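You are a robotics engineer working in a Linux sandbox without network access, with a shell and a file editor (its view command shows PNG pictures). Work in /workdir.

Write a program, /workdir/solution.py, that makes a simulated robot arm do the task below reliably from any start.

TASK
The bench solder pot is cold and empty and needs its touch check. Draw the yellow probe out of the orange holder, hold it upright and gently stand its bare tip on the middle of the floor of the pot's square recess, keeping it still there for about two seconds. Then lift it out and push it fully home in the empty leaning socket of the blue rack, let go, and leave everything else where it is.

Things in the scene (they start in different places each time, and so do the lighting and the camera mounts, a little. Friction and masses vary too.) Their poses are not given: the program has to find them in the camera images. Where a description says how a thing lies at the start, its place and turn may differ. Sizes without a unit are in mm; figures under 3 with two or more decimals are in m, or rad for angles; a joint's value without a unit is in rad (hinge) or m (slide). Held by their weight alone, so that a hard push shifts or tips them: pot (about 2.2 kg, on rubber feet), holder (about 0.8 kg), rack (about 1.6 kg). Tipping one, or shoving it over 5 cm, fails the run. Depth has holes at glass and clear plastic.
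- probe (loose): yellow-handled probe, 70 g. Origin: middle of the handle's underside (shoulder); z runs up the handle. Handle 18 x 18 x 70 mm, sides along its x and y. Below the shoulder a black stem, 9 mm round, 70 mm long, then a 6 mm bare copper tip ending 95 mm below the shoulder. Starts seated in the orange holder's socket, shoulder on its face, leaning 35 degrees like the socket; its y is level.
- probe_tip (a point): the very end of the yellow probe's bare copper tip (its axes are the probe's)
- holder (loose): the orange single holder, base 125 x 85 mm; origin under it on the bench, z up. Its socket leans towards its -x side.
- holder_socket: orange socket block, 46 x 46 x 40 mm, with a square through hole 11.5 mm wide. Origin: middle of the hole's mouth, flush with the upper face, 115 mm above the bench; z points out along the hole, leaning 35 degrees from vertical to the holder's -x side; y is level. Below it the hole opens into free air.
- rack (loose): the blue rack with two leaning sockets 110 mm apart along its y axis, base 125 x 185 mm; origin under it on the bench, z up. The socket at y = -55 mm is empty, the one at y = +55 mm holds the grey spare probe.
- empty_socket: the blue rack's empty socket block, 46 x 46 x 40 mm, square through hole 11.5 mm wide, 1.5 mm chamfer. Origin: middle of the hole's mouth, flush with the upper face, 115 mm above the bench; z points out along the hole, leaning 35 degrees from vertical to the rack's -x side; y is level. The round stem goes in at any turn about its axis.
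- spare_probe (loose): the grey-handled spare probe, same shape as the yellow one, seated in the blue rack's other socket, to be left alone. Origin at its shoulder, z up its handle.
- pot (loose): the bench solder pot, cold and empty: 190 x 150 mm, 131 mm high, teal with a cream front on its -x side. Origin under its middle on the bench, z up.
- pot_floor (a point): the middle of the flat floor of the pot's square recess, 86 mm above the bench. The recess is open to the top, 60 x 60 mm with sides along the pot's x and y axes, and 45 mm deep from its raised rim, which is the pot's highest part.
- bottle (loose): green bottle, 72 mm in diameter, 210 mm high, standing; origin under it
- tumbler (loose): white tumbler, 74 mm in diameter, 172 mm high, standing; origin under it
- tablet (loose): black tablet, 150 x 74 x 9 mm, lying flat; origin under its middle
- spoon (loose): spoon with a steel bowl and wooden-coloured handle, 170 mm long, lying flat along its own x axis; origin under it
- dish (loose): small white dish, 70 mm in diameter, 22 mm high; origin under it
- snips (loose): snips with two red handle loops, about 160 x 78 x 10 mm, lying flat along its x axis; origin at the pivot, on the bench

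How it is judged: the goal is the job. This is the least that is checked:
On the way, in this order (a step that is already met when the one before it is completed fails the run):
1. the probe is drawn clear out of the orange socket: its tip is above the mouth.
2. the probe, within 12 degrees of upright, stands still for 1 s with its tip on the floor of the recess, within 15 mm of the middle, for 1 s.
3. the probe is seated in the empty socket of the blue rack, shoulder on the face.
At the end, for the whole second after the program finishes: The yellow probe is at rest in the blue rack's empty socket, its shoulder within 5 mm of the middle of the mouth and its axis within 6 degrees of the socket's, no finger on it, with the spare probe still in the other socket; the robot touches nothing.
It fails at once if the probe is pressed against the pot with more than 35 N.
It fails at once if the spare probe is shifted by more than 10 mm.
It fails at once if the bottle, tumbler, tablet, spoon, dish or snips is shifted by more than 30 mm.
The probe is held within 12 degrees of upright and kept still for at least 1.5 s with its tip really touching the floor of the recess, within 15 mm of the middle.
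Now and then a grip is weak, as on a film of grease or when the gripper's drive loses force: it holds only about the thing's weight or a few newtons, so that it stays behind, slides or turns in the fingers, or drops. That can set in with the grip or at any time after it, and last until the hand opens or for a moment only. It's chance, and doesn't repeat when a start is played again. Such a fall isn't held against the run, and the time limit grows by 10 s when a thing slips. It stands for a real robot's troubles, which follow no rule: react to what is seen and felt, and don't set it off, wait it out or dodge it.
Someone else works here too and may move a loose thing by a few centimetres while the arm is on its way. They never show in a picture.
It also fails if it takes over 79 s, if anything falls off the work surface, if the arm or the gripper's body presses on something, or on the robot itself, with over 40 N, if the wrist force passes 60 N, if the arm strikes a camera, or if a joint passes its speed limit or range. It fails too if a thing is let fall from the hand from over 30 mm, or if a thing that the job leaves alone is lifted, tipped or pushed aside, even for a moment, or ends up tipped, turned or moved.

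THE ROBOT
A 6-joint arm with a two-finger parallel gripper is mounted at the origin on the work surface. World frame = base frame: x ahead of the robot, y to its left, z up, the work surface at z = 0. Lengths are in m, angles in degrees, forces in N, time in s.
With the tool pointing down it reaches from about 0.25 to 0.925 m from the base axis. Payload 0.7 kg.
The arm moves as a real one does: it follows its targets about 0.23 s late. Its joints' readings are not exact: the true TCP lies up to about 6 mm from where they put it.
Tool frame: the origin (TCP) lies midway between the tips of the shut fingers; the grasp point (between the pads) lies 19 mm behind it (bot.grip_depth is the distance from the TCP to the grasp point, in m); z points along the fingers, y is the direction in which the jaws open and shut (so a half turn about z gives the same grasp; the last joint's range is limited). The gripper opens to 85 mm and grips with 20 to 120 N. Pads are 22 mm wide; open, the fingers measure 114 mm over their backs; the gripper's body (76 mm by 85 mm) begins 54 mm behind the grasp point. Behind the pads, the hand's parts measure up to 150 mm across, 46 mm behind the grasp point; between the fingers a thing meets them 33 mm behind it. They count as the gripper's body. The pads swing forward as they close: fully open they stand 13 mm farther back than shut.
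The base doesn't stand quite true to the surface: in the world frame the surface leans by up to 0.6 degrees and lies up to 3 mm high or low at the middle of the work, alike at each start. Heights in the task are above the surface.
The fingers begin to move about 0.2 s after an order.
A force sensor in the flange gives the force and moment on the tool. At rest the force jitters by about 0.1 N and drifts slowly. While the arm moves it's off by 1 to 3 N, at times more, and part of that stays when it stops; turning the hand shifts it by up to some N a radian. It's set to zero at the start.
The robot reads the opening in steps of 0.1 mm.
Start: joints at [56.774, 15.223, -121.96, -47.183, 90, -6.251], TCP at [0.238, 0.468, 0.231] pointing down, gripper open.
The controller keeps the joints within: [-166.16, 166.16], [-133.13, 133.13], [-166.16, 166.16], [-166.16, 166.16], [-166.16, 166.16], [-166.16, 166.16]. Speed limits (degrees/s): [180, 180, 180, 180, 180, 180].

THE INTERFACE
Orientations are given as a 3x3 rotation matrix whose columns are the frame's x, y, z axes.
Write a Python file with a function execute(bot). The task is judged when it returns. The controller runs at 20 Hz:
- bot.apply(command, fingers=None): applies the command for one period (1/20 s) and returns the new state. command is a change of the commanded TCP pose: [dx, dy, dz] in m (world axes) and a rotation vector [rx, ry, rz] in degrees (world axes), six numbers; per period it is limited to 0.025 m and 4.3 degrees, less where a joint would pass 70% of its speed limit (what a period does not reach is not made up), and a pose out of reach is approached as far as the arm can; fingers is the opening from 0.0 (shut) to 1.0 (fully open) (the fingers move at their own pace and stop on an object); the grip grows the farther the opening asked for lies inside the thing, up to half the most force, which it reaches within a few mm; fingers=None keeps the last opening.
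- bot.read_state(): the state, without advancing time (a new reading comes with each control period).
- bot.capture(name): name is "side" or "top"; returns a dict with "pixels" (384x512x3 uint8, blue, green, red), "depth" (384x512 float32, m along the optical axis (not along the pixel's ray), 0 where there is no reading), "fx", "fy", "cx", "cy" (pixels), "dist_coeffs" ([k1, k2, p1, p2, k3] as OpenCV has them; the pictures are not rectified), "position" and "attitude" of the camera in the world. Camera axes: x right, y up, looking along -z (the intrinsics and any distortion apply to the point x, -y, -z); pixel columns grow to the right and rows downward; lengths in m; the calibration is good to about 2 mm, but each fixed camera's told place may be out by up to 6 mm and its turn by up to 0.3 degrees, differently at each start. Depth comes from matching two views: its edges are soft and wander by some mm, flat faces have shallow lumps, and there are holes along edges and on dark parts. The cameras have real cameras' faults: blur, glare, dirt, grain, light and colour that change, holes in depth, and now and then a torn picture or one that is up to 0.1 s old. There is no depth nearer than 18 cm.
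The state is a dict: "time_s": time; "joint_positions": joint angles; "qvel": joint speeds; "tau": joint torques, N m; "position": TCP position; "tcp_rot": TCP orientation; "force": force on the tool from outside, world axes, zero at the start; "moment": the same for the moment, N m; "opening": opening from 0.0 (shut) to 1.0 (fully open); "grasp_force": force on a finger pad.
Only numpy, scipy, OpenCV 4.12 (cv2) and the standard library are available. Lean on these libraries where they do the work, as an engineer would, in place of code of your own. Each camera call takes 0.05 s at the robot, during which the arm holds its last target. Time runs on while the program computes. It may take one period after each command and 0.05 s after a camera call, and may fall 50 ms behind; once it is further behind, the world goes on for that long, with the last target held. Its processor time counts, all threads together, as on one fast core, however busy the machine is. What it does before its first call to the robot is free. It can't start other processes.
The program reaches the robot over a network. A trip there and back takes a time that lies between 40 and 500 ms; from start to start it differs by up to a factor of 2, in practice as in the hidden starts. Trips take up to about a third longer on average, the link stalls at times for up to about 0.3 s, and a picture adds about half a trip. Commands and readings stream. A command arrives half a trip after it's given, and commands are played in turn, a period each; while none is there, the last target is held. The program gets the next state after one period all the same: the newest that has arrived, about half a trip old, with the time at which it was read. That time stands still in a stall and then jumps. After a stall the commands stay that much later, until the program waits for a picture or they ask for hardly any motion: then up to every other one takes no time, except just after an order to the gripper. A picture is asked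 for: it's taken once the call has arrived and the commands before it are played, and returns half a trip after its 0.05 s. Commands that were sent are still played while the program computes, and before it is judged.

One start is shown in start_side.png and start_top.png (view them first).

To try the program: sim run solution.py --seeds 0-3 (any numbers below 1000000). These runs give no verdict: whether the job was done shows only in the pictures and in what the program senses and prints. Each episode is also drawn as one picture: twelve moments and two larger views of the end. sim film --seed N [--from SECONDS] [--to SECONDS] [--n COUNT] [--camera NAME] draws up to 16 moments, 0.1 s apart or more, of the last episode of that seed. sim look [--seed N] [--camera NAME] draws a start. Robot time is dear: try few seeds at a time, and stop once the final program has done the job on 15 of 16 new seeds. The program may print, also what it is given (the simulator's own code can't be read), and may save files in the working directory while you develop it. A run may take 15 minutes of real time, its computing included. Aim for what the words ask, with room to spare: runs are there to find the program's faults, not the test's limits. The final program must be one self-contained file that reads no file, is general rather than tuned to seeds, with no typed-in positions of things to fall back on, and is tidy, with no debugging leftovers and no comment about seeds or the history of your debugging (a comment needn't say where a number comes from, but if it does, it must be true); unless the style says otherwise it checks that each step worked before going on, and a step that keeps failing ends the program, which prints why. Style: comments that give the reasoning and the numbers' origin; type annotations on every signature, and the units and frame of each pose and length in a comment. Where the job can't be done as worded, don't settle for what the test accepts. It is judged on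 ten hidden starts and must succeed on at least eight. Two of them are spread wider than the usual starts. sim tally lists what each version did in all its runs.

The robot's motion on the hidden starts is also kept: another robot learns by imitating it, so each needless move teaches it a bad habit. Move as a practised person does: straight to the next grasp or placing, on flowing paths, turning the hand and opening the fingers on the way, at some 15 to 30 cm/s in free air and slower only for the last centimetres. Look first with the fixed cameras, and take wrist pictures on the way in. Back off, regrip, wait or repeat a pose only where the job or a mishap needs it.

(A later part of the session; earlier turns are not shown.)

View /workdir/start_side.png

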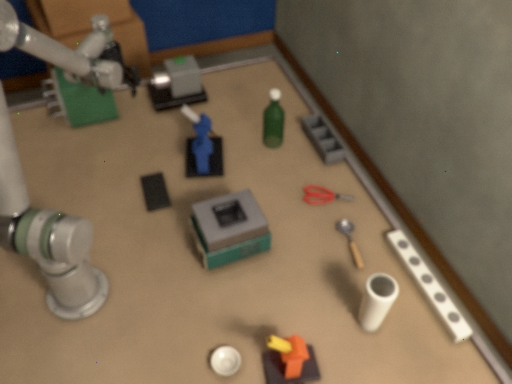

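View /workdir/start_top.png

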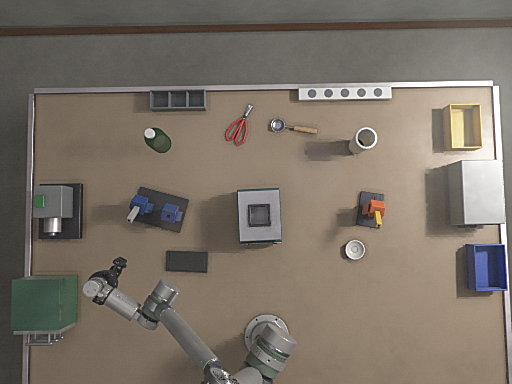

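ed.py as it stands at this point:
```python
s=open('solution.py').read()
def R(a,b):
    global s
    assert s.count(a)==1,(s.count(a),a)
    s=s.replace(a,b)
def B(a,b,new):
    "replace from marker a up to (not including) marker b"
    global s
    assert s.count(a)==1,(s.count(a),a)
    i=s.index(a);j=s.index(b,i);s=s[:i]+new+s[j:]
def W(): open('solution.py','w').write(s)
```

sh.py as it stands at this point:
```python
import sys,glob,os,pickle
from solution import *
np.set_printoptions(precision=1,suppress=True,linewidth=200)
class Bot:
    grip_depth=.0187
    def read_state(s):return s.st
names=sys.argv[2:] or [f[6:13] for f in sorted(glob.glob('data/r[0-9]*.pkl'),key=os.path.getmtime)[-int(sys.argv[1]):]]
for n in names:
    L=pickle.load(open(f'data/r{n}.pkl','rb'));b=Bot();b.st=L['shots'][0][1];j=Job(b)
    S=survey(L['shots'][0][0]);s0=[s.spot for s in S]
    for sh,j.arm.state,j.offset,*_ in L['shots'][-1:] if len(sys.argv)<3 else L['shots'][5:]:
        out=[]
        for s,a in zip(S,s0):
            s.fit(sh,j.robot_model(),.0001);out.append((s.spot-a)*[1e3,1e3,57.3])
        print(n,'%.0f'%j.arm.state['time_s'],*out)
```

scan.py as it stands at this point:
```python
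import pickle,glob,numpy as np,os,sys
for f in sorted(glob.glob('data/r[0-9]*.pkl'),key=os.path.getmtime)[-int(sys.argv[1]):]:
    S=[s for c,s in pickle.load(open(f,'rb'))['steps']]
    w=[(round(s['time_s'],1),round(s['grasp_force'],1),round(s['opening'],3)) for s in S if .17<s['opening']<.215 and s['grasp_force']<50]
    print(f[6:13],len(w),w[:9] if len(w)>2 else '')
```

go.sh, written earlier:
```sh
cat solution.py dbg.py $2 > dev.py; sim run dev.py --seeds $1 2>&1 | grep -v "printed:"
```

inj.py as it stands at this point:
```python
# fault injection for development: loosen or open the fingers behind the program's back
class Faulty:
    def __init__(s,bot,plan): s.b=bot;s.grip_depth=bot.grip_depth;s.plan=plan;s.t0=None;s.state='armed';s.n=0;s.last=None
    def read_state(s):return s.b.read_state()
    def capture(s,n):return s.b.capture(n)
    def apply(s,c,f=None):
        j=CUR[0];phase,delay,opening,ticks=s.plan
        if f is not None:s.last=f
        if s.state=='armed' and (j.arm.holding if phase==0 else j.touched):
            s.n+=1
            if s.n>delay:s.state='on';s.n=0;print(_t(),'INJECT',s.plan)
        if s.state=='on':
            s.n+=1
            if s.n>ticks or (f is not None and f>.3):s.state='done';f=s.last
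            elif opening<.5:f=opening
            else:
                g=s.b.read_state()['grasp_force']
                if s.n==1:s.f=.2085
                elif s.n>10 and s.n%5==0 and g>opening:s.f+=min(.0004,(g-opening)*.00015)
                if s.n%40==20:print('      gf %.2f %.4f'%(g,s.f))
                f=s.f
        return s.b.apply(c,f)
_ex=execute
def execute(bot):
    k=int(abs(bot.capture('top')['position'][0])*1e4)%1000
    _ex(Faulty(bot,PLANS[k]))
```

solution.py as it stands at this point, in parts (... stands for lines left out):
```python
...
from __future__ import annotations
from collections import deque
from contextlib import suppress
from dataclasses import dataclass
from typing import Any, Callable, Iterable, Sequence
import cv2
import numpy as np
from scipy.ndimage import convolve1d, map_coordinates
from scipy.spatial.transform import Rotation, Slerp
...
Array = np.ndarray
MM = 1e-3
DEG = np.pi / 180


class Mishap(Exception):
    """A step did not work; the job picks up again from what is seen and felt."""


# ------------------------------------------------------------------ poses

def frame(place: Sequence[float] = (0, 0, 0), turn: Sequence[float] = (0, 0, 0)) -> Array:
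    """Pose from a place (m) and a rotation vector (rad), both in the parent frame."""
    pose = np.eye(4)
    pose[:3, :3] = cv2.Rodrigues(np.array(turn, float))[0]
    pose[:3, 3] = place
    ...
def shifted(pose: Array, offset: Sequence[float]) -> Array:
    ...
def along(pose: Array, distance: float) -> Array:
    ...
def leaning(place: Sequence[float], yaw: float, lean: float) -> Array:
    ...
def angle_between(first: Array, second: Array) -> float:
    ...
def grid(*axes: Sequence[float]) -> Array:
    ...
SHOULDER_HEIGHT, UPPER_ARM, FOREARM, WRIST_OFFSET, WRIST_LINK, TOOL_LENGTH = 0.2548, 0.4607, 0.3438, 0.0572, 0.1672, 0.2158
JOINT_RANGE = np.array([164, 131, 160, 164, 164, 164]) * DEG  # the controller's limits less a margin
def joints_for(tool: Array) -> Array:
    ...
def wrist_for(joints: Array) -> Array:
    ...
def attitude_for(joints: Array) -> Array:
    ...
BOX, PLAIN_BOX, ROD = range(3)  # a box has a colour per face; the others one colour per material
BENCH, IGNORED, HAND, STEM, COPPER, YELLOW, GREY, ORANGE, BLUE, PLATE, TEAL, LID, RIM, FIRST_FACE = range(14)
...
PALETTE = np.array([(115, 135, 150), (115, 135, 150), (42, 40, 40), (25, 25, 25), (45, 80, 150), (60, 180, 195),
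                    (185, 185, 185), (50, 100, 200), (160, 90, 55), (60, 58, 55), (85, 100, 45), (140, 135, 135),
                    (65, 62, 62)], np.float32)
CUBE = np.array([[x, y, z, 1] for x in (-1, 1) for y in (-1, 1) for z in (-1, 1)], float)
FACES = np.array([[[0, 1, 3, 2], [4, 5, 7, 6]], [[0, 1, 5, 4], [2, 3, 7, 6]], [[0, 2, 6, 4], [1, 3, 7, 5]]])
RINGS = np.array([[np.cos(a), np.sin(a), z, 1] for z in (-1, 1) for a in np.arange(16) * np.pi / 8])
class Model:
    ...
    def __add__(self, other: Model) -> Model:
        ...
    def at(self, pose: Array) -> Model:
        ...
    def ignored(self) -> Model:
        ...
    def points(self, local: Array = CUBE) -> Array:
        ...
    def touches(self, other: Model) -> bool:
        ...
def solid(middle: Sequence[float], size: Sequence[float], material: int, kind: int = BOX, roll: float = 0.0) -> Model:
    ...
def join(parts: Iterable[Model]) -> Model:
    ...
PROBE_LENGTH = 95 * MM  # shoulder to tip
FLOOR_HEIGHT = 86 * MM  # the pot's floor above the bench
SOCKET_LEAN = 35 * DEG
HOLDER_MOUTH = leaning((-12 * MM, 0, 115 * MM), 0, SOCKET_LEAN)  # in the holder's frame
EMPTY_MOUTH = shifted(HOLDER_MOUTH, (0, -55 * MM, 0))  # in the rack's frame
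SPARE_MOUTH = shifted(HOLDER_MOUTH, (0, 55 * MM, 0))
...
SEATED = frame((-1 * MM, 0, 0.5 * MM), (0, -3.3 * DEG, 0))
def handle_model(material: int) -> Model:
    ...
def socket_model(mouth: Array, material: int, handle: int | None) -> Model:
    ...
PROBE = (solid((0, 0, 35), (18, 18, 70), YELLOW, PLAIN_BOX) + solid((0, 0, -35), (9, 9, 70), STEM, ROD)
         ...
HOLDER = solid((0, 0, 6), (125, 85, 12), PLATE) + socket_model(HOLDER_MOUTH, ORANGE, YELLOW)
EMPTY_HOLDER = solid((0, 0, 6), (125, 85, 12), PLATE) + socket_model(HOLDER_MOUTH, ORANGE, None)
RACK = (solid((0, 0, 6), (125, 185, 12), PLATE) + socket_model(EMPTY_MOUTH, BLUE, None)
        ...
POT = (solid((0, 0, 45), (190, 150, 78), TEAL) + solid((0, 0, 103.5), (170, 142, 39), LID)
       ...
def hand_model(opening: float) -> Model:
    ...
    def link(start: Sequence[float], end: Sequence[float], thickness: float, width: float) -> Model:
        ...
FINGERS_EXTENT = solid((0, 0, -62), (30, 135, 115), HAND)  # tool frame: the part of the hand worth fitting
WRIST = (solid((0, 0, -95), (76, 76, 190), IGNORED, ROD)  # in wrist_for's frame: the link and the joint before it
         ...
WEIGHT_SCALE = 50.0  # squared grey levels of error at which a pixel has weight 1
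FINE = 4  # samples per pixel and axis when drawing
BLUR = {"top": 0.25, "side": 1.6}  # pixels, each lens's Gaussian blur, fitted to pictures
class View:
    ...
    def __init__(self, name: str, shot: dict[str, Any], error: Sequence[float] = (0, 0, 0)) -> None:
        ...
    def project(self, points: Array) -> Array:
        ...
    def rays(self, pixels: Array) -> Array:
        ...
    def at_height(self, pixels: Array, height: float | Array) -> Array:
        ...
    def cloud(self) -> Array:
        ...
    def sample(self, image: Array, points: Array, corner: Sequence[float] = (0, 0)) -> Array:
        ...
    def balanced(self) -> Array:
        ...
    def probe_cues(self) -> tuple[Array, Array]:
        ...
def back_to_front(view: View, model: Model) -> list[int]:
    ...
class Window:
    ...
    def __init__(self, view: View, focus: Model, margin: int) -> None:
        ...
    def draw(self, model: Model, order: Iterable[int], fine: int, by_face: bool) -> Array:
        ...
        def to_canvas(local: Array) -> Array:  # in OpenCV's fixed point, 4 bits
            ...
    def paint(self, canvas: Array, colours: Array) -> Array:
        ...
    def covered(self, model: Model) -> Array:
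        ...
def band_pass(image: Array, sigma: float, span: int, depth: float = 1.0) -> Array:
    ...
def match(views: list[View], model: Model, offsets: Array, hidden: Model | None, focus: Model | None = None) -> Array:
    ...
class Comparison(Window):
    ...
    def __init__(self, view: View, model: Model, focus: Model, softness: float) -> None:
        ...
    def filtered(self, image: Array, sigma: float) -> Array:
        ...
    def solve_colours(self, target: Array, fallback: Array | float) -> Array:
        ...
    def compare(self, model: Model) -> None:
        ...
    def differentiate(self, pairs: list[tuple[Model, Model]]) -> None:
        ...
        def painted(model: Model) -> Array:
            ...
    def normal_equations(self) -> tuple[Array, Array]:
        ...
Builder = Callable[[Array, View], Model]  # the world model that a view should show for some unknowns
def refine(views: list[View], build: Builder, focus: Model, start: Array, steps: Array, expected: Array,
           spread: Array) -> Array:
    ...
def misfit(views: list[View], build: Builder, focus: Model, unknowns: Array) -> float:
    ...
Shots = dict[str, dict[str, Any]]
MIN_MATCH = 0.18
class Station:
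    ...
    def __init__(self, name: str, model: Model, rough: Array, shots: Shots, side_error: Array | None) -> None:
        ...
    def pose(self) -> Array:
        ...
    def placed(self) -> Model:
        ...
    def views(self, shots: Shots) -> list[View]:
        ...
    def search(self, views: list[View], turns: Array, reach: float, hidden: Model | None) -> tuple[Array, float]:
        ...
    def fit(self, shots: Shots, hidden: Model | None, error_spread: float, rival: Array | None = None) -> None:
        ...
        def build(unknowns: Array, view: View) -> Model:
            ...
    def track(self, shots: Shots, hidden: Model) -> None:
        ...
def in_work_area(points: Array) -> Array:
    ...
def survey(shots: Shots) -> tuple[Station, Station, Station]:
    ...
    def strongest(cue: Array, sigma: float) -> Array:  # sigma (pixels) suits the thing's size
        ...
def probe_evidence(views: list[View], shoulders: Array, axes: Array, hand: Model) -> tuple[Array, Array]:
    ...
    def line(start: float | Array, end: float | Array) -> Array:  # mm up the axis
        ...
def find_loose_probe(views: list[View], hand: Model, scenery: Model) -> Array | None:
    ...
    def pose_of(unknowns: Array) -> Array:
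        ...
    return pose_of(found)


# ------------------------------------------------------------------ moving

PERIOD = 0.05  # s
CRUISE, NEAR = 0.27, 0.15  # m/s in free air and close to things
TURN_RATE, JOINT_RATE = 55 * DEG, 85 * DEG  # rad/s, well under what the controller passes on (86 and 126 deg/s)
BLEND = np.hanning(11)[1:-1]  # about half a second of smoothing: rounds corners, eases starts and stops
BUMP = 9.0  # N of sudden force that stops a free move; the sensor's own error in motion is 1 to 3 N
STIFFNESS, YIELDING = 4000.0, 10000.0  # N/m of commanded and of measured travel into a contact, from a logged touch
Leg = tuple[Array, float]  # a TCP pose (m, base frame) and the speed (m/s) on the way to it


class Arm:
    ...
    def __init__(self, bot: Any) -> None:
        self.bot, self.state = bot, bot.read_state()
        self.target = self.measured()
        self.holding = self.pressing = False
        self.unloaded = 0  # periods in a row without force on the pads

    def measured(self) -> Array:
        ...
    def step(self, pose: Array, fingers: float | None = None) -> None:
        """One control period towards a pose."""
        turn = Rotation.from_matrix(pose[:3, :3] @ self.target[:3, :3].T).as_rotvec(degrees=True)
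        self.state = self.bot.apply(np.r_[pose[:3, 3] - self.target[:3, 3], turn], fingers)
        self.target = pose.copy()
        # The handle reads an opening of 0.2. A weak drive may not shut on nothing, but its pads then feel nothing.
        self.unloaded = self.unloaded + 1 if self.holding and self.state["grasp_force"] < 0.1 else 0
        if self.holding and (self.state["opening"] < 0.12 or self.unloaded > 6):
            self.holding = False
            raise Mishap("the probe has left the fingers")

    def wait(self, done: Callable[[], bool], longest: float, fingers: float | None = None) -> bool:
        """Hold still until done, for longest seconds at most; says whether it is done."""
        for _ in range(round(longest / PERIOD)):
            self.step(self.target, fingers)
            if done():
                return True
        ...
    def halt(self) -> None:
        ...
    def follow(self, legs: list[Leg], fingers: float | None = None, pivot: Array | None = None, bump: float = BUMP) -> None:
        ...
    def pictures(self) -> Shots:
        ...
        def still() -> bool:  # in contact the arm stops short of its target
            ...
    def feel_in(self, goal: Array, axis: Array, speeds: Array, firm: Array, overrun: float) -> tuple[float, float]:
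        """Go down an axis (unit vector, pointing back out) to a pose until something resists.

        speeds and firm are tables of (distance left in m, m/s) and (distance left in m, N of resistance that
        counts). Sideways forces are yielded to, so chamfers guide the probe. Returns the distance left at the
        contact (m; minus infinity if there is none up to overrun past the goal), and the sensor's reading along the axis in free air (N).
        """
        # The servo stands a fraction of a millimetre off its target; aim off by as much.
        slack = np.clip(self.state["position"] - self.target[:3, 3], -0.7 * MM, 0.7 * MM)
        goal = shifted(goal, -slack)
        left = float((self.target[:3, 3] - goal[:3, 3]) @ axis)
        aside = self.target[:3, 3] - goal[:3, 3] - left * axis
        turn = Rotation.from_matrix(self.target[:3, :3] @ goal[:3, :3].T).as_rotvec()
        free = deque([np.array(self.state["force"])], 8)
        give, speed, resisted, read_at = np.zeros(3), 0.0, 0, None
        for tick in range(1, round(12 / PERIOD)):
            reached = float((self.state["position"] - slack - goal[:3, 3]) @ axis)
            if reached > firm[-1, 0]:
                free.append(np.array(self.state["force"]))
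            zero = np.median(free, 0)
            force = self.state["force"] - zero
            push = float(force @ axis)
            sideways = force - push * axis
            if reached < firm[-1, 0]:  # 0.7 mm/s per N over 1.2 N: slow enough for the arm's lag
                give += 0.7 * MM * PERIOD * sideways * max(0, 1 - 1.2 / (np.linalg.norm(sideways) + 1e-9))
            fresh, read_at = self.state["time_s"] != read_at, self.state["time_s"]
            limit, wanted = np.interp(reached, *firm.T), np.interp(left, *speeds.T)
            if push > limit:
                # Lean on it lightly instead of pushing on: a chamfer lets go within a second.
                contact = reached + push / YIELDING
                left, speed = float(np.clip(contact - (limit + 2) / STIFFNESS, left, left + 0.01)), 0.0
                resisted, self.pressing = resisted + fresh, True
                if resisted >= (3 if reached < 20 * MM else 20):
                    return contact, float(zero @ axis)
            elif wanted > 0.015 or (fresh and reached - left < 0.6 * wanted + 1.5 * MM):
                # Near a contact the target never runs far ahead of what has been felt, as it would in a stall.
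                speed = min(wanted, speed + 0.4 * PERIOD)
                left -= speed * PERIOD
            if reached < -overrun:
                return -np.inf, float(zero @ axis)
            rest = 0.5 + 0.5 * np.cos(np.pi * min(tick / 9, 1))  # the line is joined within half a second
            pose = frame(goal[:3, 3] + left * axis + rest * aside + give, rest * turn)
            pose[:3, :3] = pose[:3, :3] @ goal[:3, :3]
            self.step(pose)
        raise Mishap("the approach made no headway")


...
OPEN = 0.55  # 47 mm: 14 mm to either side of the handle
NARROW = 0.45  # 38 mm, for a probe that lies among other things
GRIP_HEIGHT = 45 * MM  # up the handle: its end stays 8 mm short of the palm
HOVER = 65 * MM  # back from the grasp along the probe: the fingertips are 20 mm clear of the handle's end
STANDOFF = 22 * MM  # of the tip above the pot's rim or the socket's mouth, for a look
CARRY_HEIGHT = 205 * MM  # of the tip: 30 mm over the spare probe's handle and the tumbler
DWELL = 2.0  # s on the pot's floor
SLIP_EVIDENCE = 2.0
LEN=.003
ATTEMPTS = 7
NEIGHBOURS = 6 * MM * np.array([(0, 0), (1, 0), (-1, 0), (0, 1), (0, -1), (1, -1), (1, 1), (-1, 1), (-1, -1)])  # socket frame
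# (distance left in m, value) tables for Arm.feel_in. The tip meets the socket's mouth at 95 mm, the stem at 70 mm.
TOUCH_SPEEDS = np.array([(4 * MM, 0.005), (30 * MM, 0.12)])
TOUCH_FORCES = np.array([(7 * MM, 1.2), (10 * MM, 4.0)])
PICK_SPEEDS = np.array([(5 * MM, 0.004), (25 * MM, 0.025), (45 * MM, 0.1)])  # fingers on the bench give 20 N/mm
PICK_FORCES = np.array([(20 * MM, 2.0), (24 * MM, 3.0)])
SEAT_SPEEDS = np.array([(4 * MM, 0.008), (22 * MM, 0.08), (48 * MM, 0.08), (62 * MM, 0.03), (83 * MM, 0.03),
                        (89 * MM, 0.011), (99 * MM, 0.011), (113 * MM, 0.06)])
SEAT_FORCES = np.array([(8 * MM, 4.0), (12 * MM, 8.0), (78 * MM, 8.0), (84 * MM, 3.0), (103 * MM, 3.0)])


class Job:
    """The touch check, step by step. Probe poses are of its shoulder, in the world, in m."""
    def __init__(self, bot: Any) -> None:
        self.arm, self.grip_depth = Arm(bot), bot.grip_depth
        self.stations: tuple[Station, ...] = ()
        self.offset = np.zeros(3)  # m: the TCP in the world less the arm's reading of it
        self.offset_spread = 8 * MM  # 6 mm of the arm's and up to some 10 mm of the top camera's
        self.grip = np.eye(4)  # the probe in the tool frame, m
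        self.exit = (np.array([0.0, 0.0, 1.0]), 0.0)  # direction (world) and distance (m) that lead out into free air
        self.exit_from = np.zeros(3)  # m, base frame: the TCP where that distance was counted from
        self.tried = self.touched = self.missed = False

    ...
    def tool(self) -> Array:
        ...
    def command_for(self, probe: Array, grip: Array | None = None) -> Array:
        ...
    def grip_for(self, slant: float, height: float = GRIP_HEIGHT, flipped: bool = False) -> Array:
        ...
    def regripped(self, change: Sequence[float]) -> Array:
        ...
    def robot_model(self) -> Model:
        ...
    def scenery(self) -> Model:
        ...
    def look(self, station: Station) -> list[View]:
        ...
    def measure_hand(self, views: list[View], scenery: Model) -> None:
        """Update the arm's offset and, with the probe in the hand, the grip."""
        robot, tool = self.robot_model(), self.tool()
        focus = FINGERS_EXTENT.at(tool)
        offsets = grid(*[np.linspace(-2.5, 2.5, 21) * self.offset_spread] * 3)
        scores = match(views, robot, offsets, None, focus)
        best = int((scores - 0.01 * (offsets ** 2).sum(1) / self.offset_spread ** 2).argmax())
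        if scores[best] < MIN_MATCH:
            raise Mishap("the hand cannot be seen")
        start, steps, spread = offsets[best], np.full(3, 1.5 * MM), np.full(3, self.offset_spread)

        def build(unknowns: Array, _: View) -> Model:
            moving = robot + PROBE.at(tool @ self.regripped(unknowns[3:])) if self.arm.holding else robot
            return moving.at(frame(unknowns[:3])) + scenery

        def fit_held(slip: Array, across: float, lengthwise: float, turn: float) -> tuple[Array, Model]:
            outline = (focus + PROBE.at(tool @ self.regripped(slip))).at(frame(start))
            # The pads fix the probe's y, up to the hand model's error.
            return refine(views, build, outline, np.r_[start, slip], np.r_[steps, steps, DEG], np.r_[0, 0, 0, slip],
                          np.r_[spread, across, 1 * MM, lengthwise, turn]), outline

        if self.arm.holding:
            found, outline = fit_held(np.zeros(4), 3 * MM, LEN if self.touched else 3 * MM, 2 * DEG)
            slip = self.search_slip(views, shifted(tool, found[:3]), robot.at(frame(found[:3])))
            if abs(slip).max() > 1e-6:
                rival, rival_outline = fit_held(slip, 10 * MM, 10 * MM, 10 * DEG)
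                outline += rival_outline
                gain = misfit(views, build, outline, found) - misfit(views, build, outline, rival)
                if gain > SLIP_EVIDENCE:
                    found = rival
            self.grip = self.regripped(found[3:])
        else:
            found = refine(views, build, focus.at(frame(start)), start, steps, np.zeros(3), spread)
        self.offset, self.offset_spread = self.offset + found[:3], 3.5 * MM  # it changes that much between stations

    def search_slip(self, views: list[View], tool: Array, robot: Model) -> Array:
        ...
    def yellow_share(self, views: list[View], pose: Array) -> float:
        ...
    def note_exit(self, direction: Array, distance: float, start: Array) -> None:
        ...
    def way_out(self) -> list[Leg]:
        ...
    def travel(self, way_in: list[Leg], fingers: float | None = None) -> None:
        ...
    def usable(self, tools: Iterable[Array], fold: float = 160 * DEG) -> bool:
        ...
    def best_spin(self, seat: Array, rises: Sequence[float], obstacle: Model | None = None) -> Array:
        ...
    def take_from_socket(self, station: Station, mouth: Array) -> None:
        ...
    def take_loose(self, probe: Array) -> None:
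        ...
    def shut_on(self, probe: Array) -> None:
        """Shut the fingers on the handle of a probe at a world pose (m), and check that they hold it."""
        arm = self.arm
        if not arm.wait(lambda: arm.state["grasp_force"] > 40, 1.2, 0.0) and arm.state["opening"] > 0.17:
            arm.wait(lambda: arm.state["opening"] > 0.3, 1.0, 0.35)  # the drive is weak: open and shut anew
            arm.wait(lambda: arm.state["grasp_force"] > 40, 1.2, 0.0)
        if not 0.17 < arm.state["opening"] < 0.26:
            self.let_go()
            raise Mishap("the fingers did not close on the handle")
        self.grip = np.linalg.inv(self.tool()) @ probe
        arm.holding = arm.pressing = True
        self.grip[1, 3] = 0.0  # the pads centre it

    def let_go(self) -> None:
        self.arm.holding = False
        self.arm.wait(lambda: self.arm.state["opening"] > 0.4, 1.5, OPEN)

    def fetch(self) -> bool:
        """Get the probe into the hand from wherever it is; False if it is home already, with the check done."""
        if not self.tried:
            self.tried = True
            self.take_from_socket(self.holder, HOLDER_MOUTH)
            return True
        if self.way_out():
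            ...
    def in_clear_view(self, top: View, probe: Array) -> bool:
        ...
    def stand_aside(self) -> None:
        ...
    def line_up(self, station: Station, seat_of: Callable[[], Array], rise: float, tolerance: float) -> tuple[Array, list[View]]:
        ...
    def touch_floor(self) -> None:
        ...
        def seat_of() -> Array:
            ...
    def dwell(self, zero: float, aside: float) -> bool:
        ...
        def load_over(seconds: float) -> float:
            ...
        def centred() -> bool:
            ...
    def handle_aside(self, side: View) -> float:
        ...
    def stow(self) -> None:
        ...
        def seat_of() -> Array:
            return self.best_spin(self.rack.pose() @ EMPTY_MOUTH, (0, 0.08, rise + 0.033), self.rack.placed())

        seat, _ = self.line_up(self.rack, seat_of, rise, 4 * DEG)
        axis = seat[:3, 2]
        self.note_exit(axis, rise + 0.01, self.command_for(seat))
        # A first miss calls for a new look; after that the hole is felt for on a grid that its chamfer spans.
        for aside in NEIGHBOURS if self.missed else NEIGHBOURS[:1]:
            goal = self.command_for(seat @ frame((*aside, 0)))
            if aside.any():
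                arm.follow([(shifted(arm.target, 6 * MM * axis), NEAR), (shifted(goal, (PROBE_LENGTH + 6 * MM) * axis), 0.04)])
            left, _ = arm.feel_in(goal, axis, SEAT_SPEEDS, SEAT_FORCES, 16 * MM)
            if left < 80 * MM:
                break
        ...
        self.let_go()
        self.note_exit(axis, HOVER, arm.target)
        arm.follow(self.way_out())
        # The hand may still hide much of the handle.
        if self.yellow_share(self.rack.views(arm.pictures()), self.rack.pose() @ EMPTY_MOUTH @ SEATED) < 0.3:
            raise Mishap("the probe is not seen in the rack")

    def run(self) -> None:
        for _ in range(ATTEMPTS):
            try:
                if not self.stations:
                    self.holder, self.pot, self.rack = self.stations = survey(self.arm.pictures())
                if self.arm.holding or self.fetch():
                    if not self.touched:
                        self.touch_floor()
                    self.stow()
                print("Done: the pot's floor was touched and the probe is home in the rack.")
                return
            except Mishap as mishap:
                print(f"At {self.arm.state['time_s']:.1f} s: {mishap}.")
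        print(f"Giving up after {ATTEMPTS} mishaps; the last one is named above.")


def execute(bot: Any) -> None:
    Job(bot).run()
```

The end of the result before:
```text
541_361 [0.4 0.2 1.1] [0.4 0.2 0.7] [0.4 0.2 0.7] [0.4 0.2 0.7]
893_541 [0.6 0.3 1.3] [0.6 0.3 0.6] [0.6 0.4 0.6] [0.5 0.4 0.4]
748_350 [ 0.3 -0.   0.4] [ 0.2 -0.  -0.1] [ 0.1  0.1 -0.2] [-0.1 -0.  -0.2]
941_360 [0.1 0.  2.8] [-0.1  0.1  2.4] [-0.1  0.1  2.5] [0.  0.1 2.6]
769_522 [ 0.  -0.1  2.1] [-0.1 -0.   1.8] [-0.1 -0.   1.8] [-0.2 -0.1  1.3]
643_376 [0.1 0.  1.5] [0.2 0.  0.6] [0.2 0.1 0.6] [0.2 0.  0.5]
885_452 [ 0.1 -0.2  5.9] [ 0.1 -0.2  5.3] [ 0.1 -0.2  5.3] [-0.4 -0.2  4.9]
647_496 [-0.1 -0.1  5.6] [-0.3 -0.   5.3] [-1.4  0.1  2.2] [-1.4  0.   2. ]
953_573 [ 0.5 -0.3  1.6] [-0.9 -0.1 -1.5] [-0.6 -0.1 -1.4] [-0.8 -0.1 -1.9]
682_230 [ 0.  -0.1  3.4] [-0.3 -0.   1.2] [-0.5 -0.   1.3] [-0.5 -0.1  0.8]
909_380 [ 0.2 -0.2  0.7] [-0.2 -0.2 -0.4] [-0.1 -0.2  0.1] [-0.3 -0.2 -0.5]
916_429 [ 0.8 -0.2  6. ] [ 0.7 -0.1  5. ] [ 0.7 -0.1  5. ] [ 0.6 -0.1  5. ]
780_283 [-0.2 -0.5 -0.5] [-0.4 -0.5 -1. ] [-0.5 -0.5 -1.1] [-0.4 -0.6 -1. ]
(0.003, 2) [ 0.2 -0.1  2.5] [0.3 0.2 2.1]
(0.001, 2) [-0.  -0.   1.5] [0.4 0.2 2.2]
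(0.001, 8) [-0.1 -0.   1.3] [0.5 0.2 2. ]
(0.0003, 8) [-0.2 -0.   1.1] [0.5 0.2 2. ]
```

```bash
cd /workdir; python3 - <<'E'
from ed import *
R("\nLEN=.003","")
R("            found, outline = fit_held(np.zeros(4), 3 * MM, LEN if self.touched else 3 * MM, 2 * DEG)","            # Once the floor has been touched, it is known well how far the probe sticks out.\n            found, outline = fit_held(np.zeros(4), 3 * MM, (1 if self.touched else 3) * MM, 2 * DEG)")
B("SEAT_SPEEDS =","\n\nclass Job","""# The rack starts to slide at about 6 N along the socket, so it is pushed more lightly than that.
SEAT_SPEEDS = np.array([(6 * MM, 0.004), (24 * MM, 0.08), (48 * MM, 0.08), (62 * MM, 0.03), (83 * MM, 0.03),
                        (89 * MM, 0.011), (99 * MM, 0.011), (113 * MM, 0.06)])
SEARCH_SPEEDS = np.vstack([SEAT_SPEEDS[:5], (90 * MM, 0.005)])  # for when a miss is likely
SEAT_FORCES = np.array([(9 * MM, 1.8), (13 * MM, 4.0), (78 * MM, 4.0), (84 * MM, 2.0), (103 * MM, 2.0), (107 * MM, 3.0)])
""")
R("""            limit, wanted = np.interp(reached, *firm.T), np.interp(left, *speeds.T)
""","""            limit = np.interp(reached, *firm.T) + 0.3 * np.linalg.norm(sideways)  # rubbing is no contact
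            wanted = np.interp(left, *speeds.T)
""")
R("contact - (limit + 2) / STIFFNESS","contact - (limit + 1) / STIFFNESS")
R("a chamfer lets go within a second","a chamfer lets go within half a second")
R("(3 if reached < 20 * MM else 20)","(3 if reached < 20 * MM else 12)")
R("""            if reached > firm[-1, 0]:
""","""            if reached > firm[-1, 0] - 2 * MM:
""")
R("""            if aside.any():
                arm.follow([(shifted(arm.target, 6 * MM * axis), NEAR), (shifted(goal, (PROBE_LENGTH + 6 * MM) * axis), 0.04)])
            left, _ = arm.feel_in(goal, axis, SEAT_SPEEDS, SEAT_FORCES, 16 * MM)
""","""            if aside.any():
                arm.follow([(shifted(arm.target, 4 * MM * axis), 0.02), (shifted(goal, (left + 3.5 * MM) * axis), 0.03)])
                arm.wait(lambda: False, 0.2)  # the sensor's zero is taken with the tip off the face
            left, _ = arm.feel_in(goal, axis, SEARCH_SPEEDS if aside.any() else SEAT_SPEEDS, SEAT_FORCES, 16 * MM)
""")
R("            if left < 80 * MM:","            if left < 85 * MM:")
# weak drive
R('''# ------------------------------------------------------------------ poses''','''class WeakGrip(Mishap):
    """The fingers lost their force so soon after a grasp that the probe can still be set back."""


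# ------------------------------------------------------------------ poses''')
R("""            raise Mishap("the probe has left the fingers")
""","""            raise Mishap("the probe has left the fingers")
        self.feeble = self.feeble + 1 if self.holding and self.state["grasp_force"] < 25 else 0  # 60 N is usual
        if self.grasped_at is not None and np.linalg.norm(self.state["position"] - self.grasped_at) > 55 * MM:
            self.grasped_at = None
        if self.feeble > 4 and self.grasped_at is not None:
            self.grasped_at = None
            raise WeakGrip("the grip has gone weak")
""")
R("        self.unloaded = 0  # periods in a row without force on the pads\n","        self.unloaded = self.feeble = 0  # periods in a row with no force on the pads, and with little\n        self.grasped_at: Array | None = None  # the TCP's place at the grasp, while it is still close to there\n")
R("        arm.holding = arm.pressing = True\n","""        arm.holding = arm.pressing = True
        arm.grasped_at, self.grasp = np.array(arm.state["position"]), (arm.target, probe)

    def regrip(self) -> None:
        \"\"\"Set the probe back where it was grasped, then open and shut the fingers anew.\"\"\"
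        arm, (goal, probe) = self.arm, self.grasp
        for _ in range(3):
            arm.halt()
        left, _ = arm.feel_in(goal, self.exit[0], RETURN_SPEEDS, RETURN_FORCES, -1.5 * MM)
        self.let_go()
        if left > 4 * MM:  # it had slid out of the fingers by as much
            arm.follow([(goal, 0.06)], bump=5.0)
        self.shut_on(probe)
""")
R("PICK_SPEEDS =","RETURN_SPEEDS = np.array([(3 * MM, 0.006), (30 * MM, 0.06)])\nRETURN_FORCES = np.array([(0.1, 3.5)])\nPICK_SPEEDS =")
R("        self.tried = self.touched","        self.grasp = (np.eye(4), np.eye(4))  # the last grasp: the TCP (base frame) and the probe (world), m\n        self.tried = self.touched")
B("    def run(self)","def execute",'''    def run(self) -> None:
        """Do what is still to do; after a mishap, go on from wherever the probe is then."""
        last: Mishap | None = None
        for _ in range(ATTEMPTS):
            try:
                if not self.stations:
                    self.holder, self.pot, self.rack = self.stations = survey(self.arm.pictures())
                if isinstance(last, WeakGrip):
                    self.regrip()
                if self.arm.holding or self.fetch():
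                    if not self.touched:
                        self.touch_floor()
                    self.stow()
                print("Done: the pot's floor was touched and the probe is home in the rack.")
                return
            except Mishap as mishap:
                print(f"At {self.arm.state['time_s']:.1f} s: {mishap}.")
                last = mishap
        print(f"Giving up after {ATTEMPTS} mishaps, as {last}.")


''')
R("TURN_RATE, JOINT_RATE = 55 * DEG, 85 * DEG","TURN_RATE, JOINT_RATE = 68 * DEG, 90 * DEG")
W()
s=open('inj.py').read()
s=s.replace("if s.n==1:s.f=.2085","if s.n==1:s.f=.2105")
open('inj.py','w').write(s)
E
cat inj.py > i3.py; cat >> i3.py <<'E'
PLANS={541:(0,3,3,2000),893:(0,9999,3,0)}
_lu=Job.line_up
def _bad(s,st,*a):
    seat,v=_lu(s,st,*a)
    if st is s.rack and s.arm.bot.plan[1]==9999: seat=seat@frame((-.005,.004,0))
    return seat,v
Job.line_up=_bad
E
bash go.sh 7-8 i3.py | grep -vE "slip \[|gf|drawn"; bash go.sh 20-23 | grep -vE "slip \[|fit |drawn"; OMP_NUM_THREADS=1 python3 sh.py 6; python3 scan.py 6
```

```text
seed 7: ran (29.48 s, 1.33 s of it while the program computed)
  peaks (forces smoothed over 0.04 s; joint_speed as a share of its limit): {'wrist_N': 8.82, 'joint_speed': 0.48}
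    0.5 fit pot [522.  -60.   -9.2] [-4.1  7.3] 0.07
    0.5 fit holder [549.3 173.5  13. ] [-5.3  5.1] 0.04
    0.5 fit rack [ 403.8 -275.6   -8.6] [-4.   6.9] 0.06
    3.9 hand [-0.3 -0.1  3.9]  scores [0.99, 0.73, 0.75, 0.86, 0.86] 0.06
    5.7 INJECT (0, 3, 3, 2000)
    At 6.1 s: the grip has gone weak.
    7.5 feel left 2.2 lateral [0.6 0.7 0.6]
    12.1 hand [ 0.8 -3.3  3. ] ('grip -15.0', array([ 0.8,  0.1, 46. ])) scores [0.5, 0.5] 0.18
       aside 0.0 0.01
    14.7 feel left 0.6 lateral [ 0.3 -0.1  0. ]
       aside 2.4 0.01
       aside 2.5 0.01
    20.1 hand [ 0.1 -2.9  1. ] ('grip -15.7', array([ 2.8,  0.6, 45.8])) scores [0.49, 0.49, 0.49, 0.49, 0.86, 0.86] 0.39
    26.1 feel left 1.1 lateral [-0.1 -0.4 -0.1]
    Done: the pot's floor was touched and the probe is home in the rack.
    log 541_361 min q3 -148 weak [] 0
seed 8: ran (35.73 s, 1.69 s of it while the program computed)
  peaks (forces smoothed over 0.04 s; joint_speed as a share of its limit): {'wrist_N': 10.05, 'joint_speed': 0.49}
    0.5 fit pot [533.3 -59.3   9.8] [-2.1 -4. ] 0.07
    0.5 fit holder [ 547.7 -240.8   -5.3] [-2.  -3.6] 0.05
    0.5 fit rack [502.9 176.4  -9.5] [-3.4 -6.4] 0.05
    5.3 hand [-1.3 -3.7  0.7]  scores [1.12, 0.73, 0.8, 0.7, 0.7] 0.05
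    10.4 hand [ 1.2 -4.4  3.4] ('grip -14.4', array([ 1.7,  0.1, 46. ])) scores [0.46, 0.46] 0.24
       aside 0.2 0.01
    13.2 feel left 1.0 lateral [0.3 0.2 0. ]
       aside 1.7 0.01
       aside 1.7 0.01
    18.6 hand [ 1.3 -2.3  4.5] ('grip -15.0', array([ 2.6,  0.8, 46.4])) scores [0.47, 0.47, 0.47, 0.47, 0.8, 0.8] 0.31
    20.8 feel left 94.0 lateral [ 0.3 -0.5  0.3]
    At 20.8 s: the probe stuck short of home.
    22.5 hand [ 0.8 -2.   5.1] ('grip -15.3', array([ 3.1,  1. , 46.1])) scores [0.77, 0.78] 0.35
    24.7 feel left 94.5 lateral [0.7 0.  0.5]
    32.3 feel left -0.5 lateral [ 0.9 -2.7  0.9]
    Done: the pot's floor was touched and the probe is home in the rack.
    log 893_541 min q3 -152 weak [(7.0083, 22)] 1
2 run
seed 20: ran (31.97 s, 1.59 s of it while the program computed)
  peaks (forces smoothed over 0.04 s; joint_speed as a share of its limit): {'wrist_N': 9.54, 'joint_speed': 0.39}; upsets: ['pot was moved 26 mm at 11.4 s']
    5.4 hand [-3.1 -9.9  0.8]  scores [1.0, 0.52, 0.75, 0.67, 0.67] 0.06
    10.8 hand [-0.1 -7.7  1.9] ('grip -15.1', array([ 0.2,  0.1, 46. ])) scores [0.52, 0.52] 0.15
       aside -0.0 0.01
    13.4 feel left -0.4 lateral [0.3 0.  0. ]
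       aside -3.3 0.01
    17.6 feel left -0.1 lateral [-0.2  0.9  0. ]
       aside 4.0 0.01
       aside 3.9 0.01
    23.2 hand [-0.1 -5.5  3. ] ('grip -15.3', array([-0.6,  0.5, 39.7])) scores [0.5, 0.14, 0.5, 0.48, 0.48, 0.48, 0.48, 0.86, 0.86] 0.35
    28.6 feel left 4.8 lateral [ 0.7 -0.2  0.5]
    Done: the pot's floor was touched and the probe is home in the rack.
    log 897_625 min q3 -154 weak [] 0
seed 21: ran (27.43 s, 1.35 s of it while the program computed)
  peaks (forces smoothed over 0.04 s; joint_speed as a share of its limit): {'wrist_N': 11.17, 'joint_speed': 0.45}
    3.1 hand [7.7 9.1 3.8]  scores [0.92, 0.77, 0.62, 0.9, 0.9] 0.05
    At 5.3 s: the grip has gone weak.
    6.3 feel left 7.2 lateral [1.7 0.7 1.4]
    11.6 hand [7.7 6.4 3.6] ('grip -15.1', array([ 0.7,  0. , 45.6])) scores [0.32, 0.32] 0.13
       aside 1.1 0.01
    13.4 feel left 4.0 lateral [ 0.5 -0.1  0. ]
       aside 2.4 0.01
       aside 2.3 0.02
    18.9 hand [5.2 7.4 4.6] ('grip -15.6', array([ 1.1, -0.2, 48.2])) scores [0.34, 0.34, 0.34, 0.34, 0.74, 0.74] 0.40
    24.1 feel left 4.2 lateral [ 0.1 -0.1  0.1]
    Done: the pot's floor was touched and the probe is home in the rack.
    log 892_617 min q3 -150 weak [] 0
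seed 22: ran (27.03 s, 1.11 s of it while the program computed)
  peaks (forces smoothed over 0.04 s; joint_speed as a share of its limit): {'wrist_N': 8.6, 'joint_speed': 0.44}
    4.6 hand [-2.8 -2.7  0.7]  scores [0.87, 0.64, 0.65, 0.78, 0.78] 0.05
    10.0 hand [ 0.  -3.3  1.7] ('grip -14.8', array([ 0.9,  0.1, 46. ])) scores [0.39, 0.39] 0.13
       aside 1.4 0.01
    12.7 feel left -0.9 lateral [0.1 0.  0. ]
       aside 2.1 0.01
       aside 2.0 0.02
    18.1 hand [ 0.4 -1.3  4.7] ('grip -15.7', array([ 3.2,  0. , 44.5])) scores [0.41, 0.41, 0.42, 0.42, 0.8, 0.8] 0.17
    23.7 feel left 2.7 lateral [0.2 0.  0.1]
    Done: the pot's floor was touched and the probe is home in the rack.
    log 618_333 min q3 -153 weak [] 0
seed 23: ran (28.73 s, 1.62 s of it while the program computed)
  peaks (forces smoothed over 0.04 s; joint_speed as a share of its limit): {'wrist_N': 9.83, 'joint_speed': 0.47}; upsets: ['pot was moved 27 mm at 2.6 s']
    4.8 hand [-2.3 -5.9  1. ]  scores [1.01, 0.55, 0.78, 0.69, 0.69] 0.05
    9.8 hand [ 1.5 -5.9  2. ] ('grip -19.4', array([ 1.5,  0.1, 45.9])) scores [0.48, 0.12, 0.48] 0.14
    11.3 hand [ 1.4 -6.2  2.4] ('grip -19.4', array([ 1.5,  0.2, 46. ])) scores [0.41, 0.41] 0.12
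       aside 0.9 0.01
    14.2 feel left -0.1 lateral [0.1 0.1 0. ]
       aside 1.1 0.01
       aside 1.2 0.01
    19.5 hand [ 1.5 -3.6  4.8] ('grip -20.2', array([ 2.9,  0.3, 45.3])) scores [0.42, 0.42, 0.41, 0.41, 0.8, 0.8] 0.37
    25.4 feel left 2.1 lateral [ 0.1 -0.   0.1]
    Done: the pot's floor was touched and the probe is home in the rack.
    log 801_492 min q3 -150 weak [] 0
4 run
541_361 28 [ 0.6 -2.5  0.5] [ 0.  -0.1 -0.1] [ 0.5 -0.2  0.3]
893_541 34 [ 0.4 -0.2  0. ] [-0.1  0.1  0.1] [3.6 1.  1.6]
618_333 26 [ 0.6 -0.1  0.6] [-0.1 -0.2  0. ] [ 0.3 -0.   0.1]
892_617 26 [ 3.4  1.  -0. ] [-0.1 -0.3 -0.2] [0.6 0.1 0.5]
801_492 27 [ 0.2 -0.   0. ] [4.4 1.3 3.3] [ 0.1 -0.1  0.1]
897_625 31 [-1.8  2.1  0.2] [-1.3 15.3  0.3] [ 0.5 -0.   0.3]
541_361 37 [(5.9, 11.0, 0.21), (5.9, 6.8, 0.21), (6.0, 6.3, 0.21), (6.0, 6.2, 0.21), (6.1, 1.3, 0.211), (6.2, 1.2, 0.211), (6.2, 1.2, 0.211), (6.3, 1.3, 0.211), (6.3, 1.2, 0.211)]
893_541 1 
618_333 1 
892_617 5 [(5.2, 17.8, 0.208), (5.2, 7.0, 0.21), (5.2, 6.0, 0.21), (5.3, 5.8, 0.21), (24.4, 21.6, 0.208)]
801_492 0 
897_625 0
```

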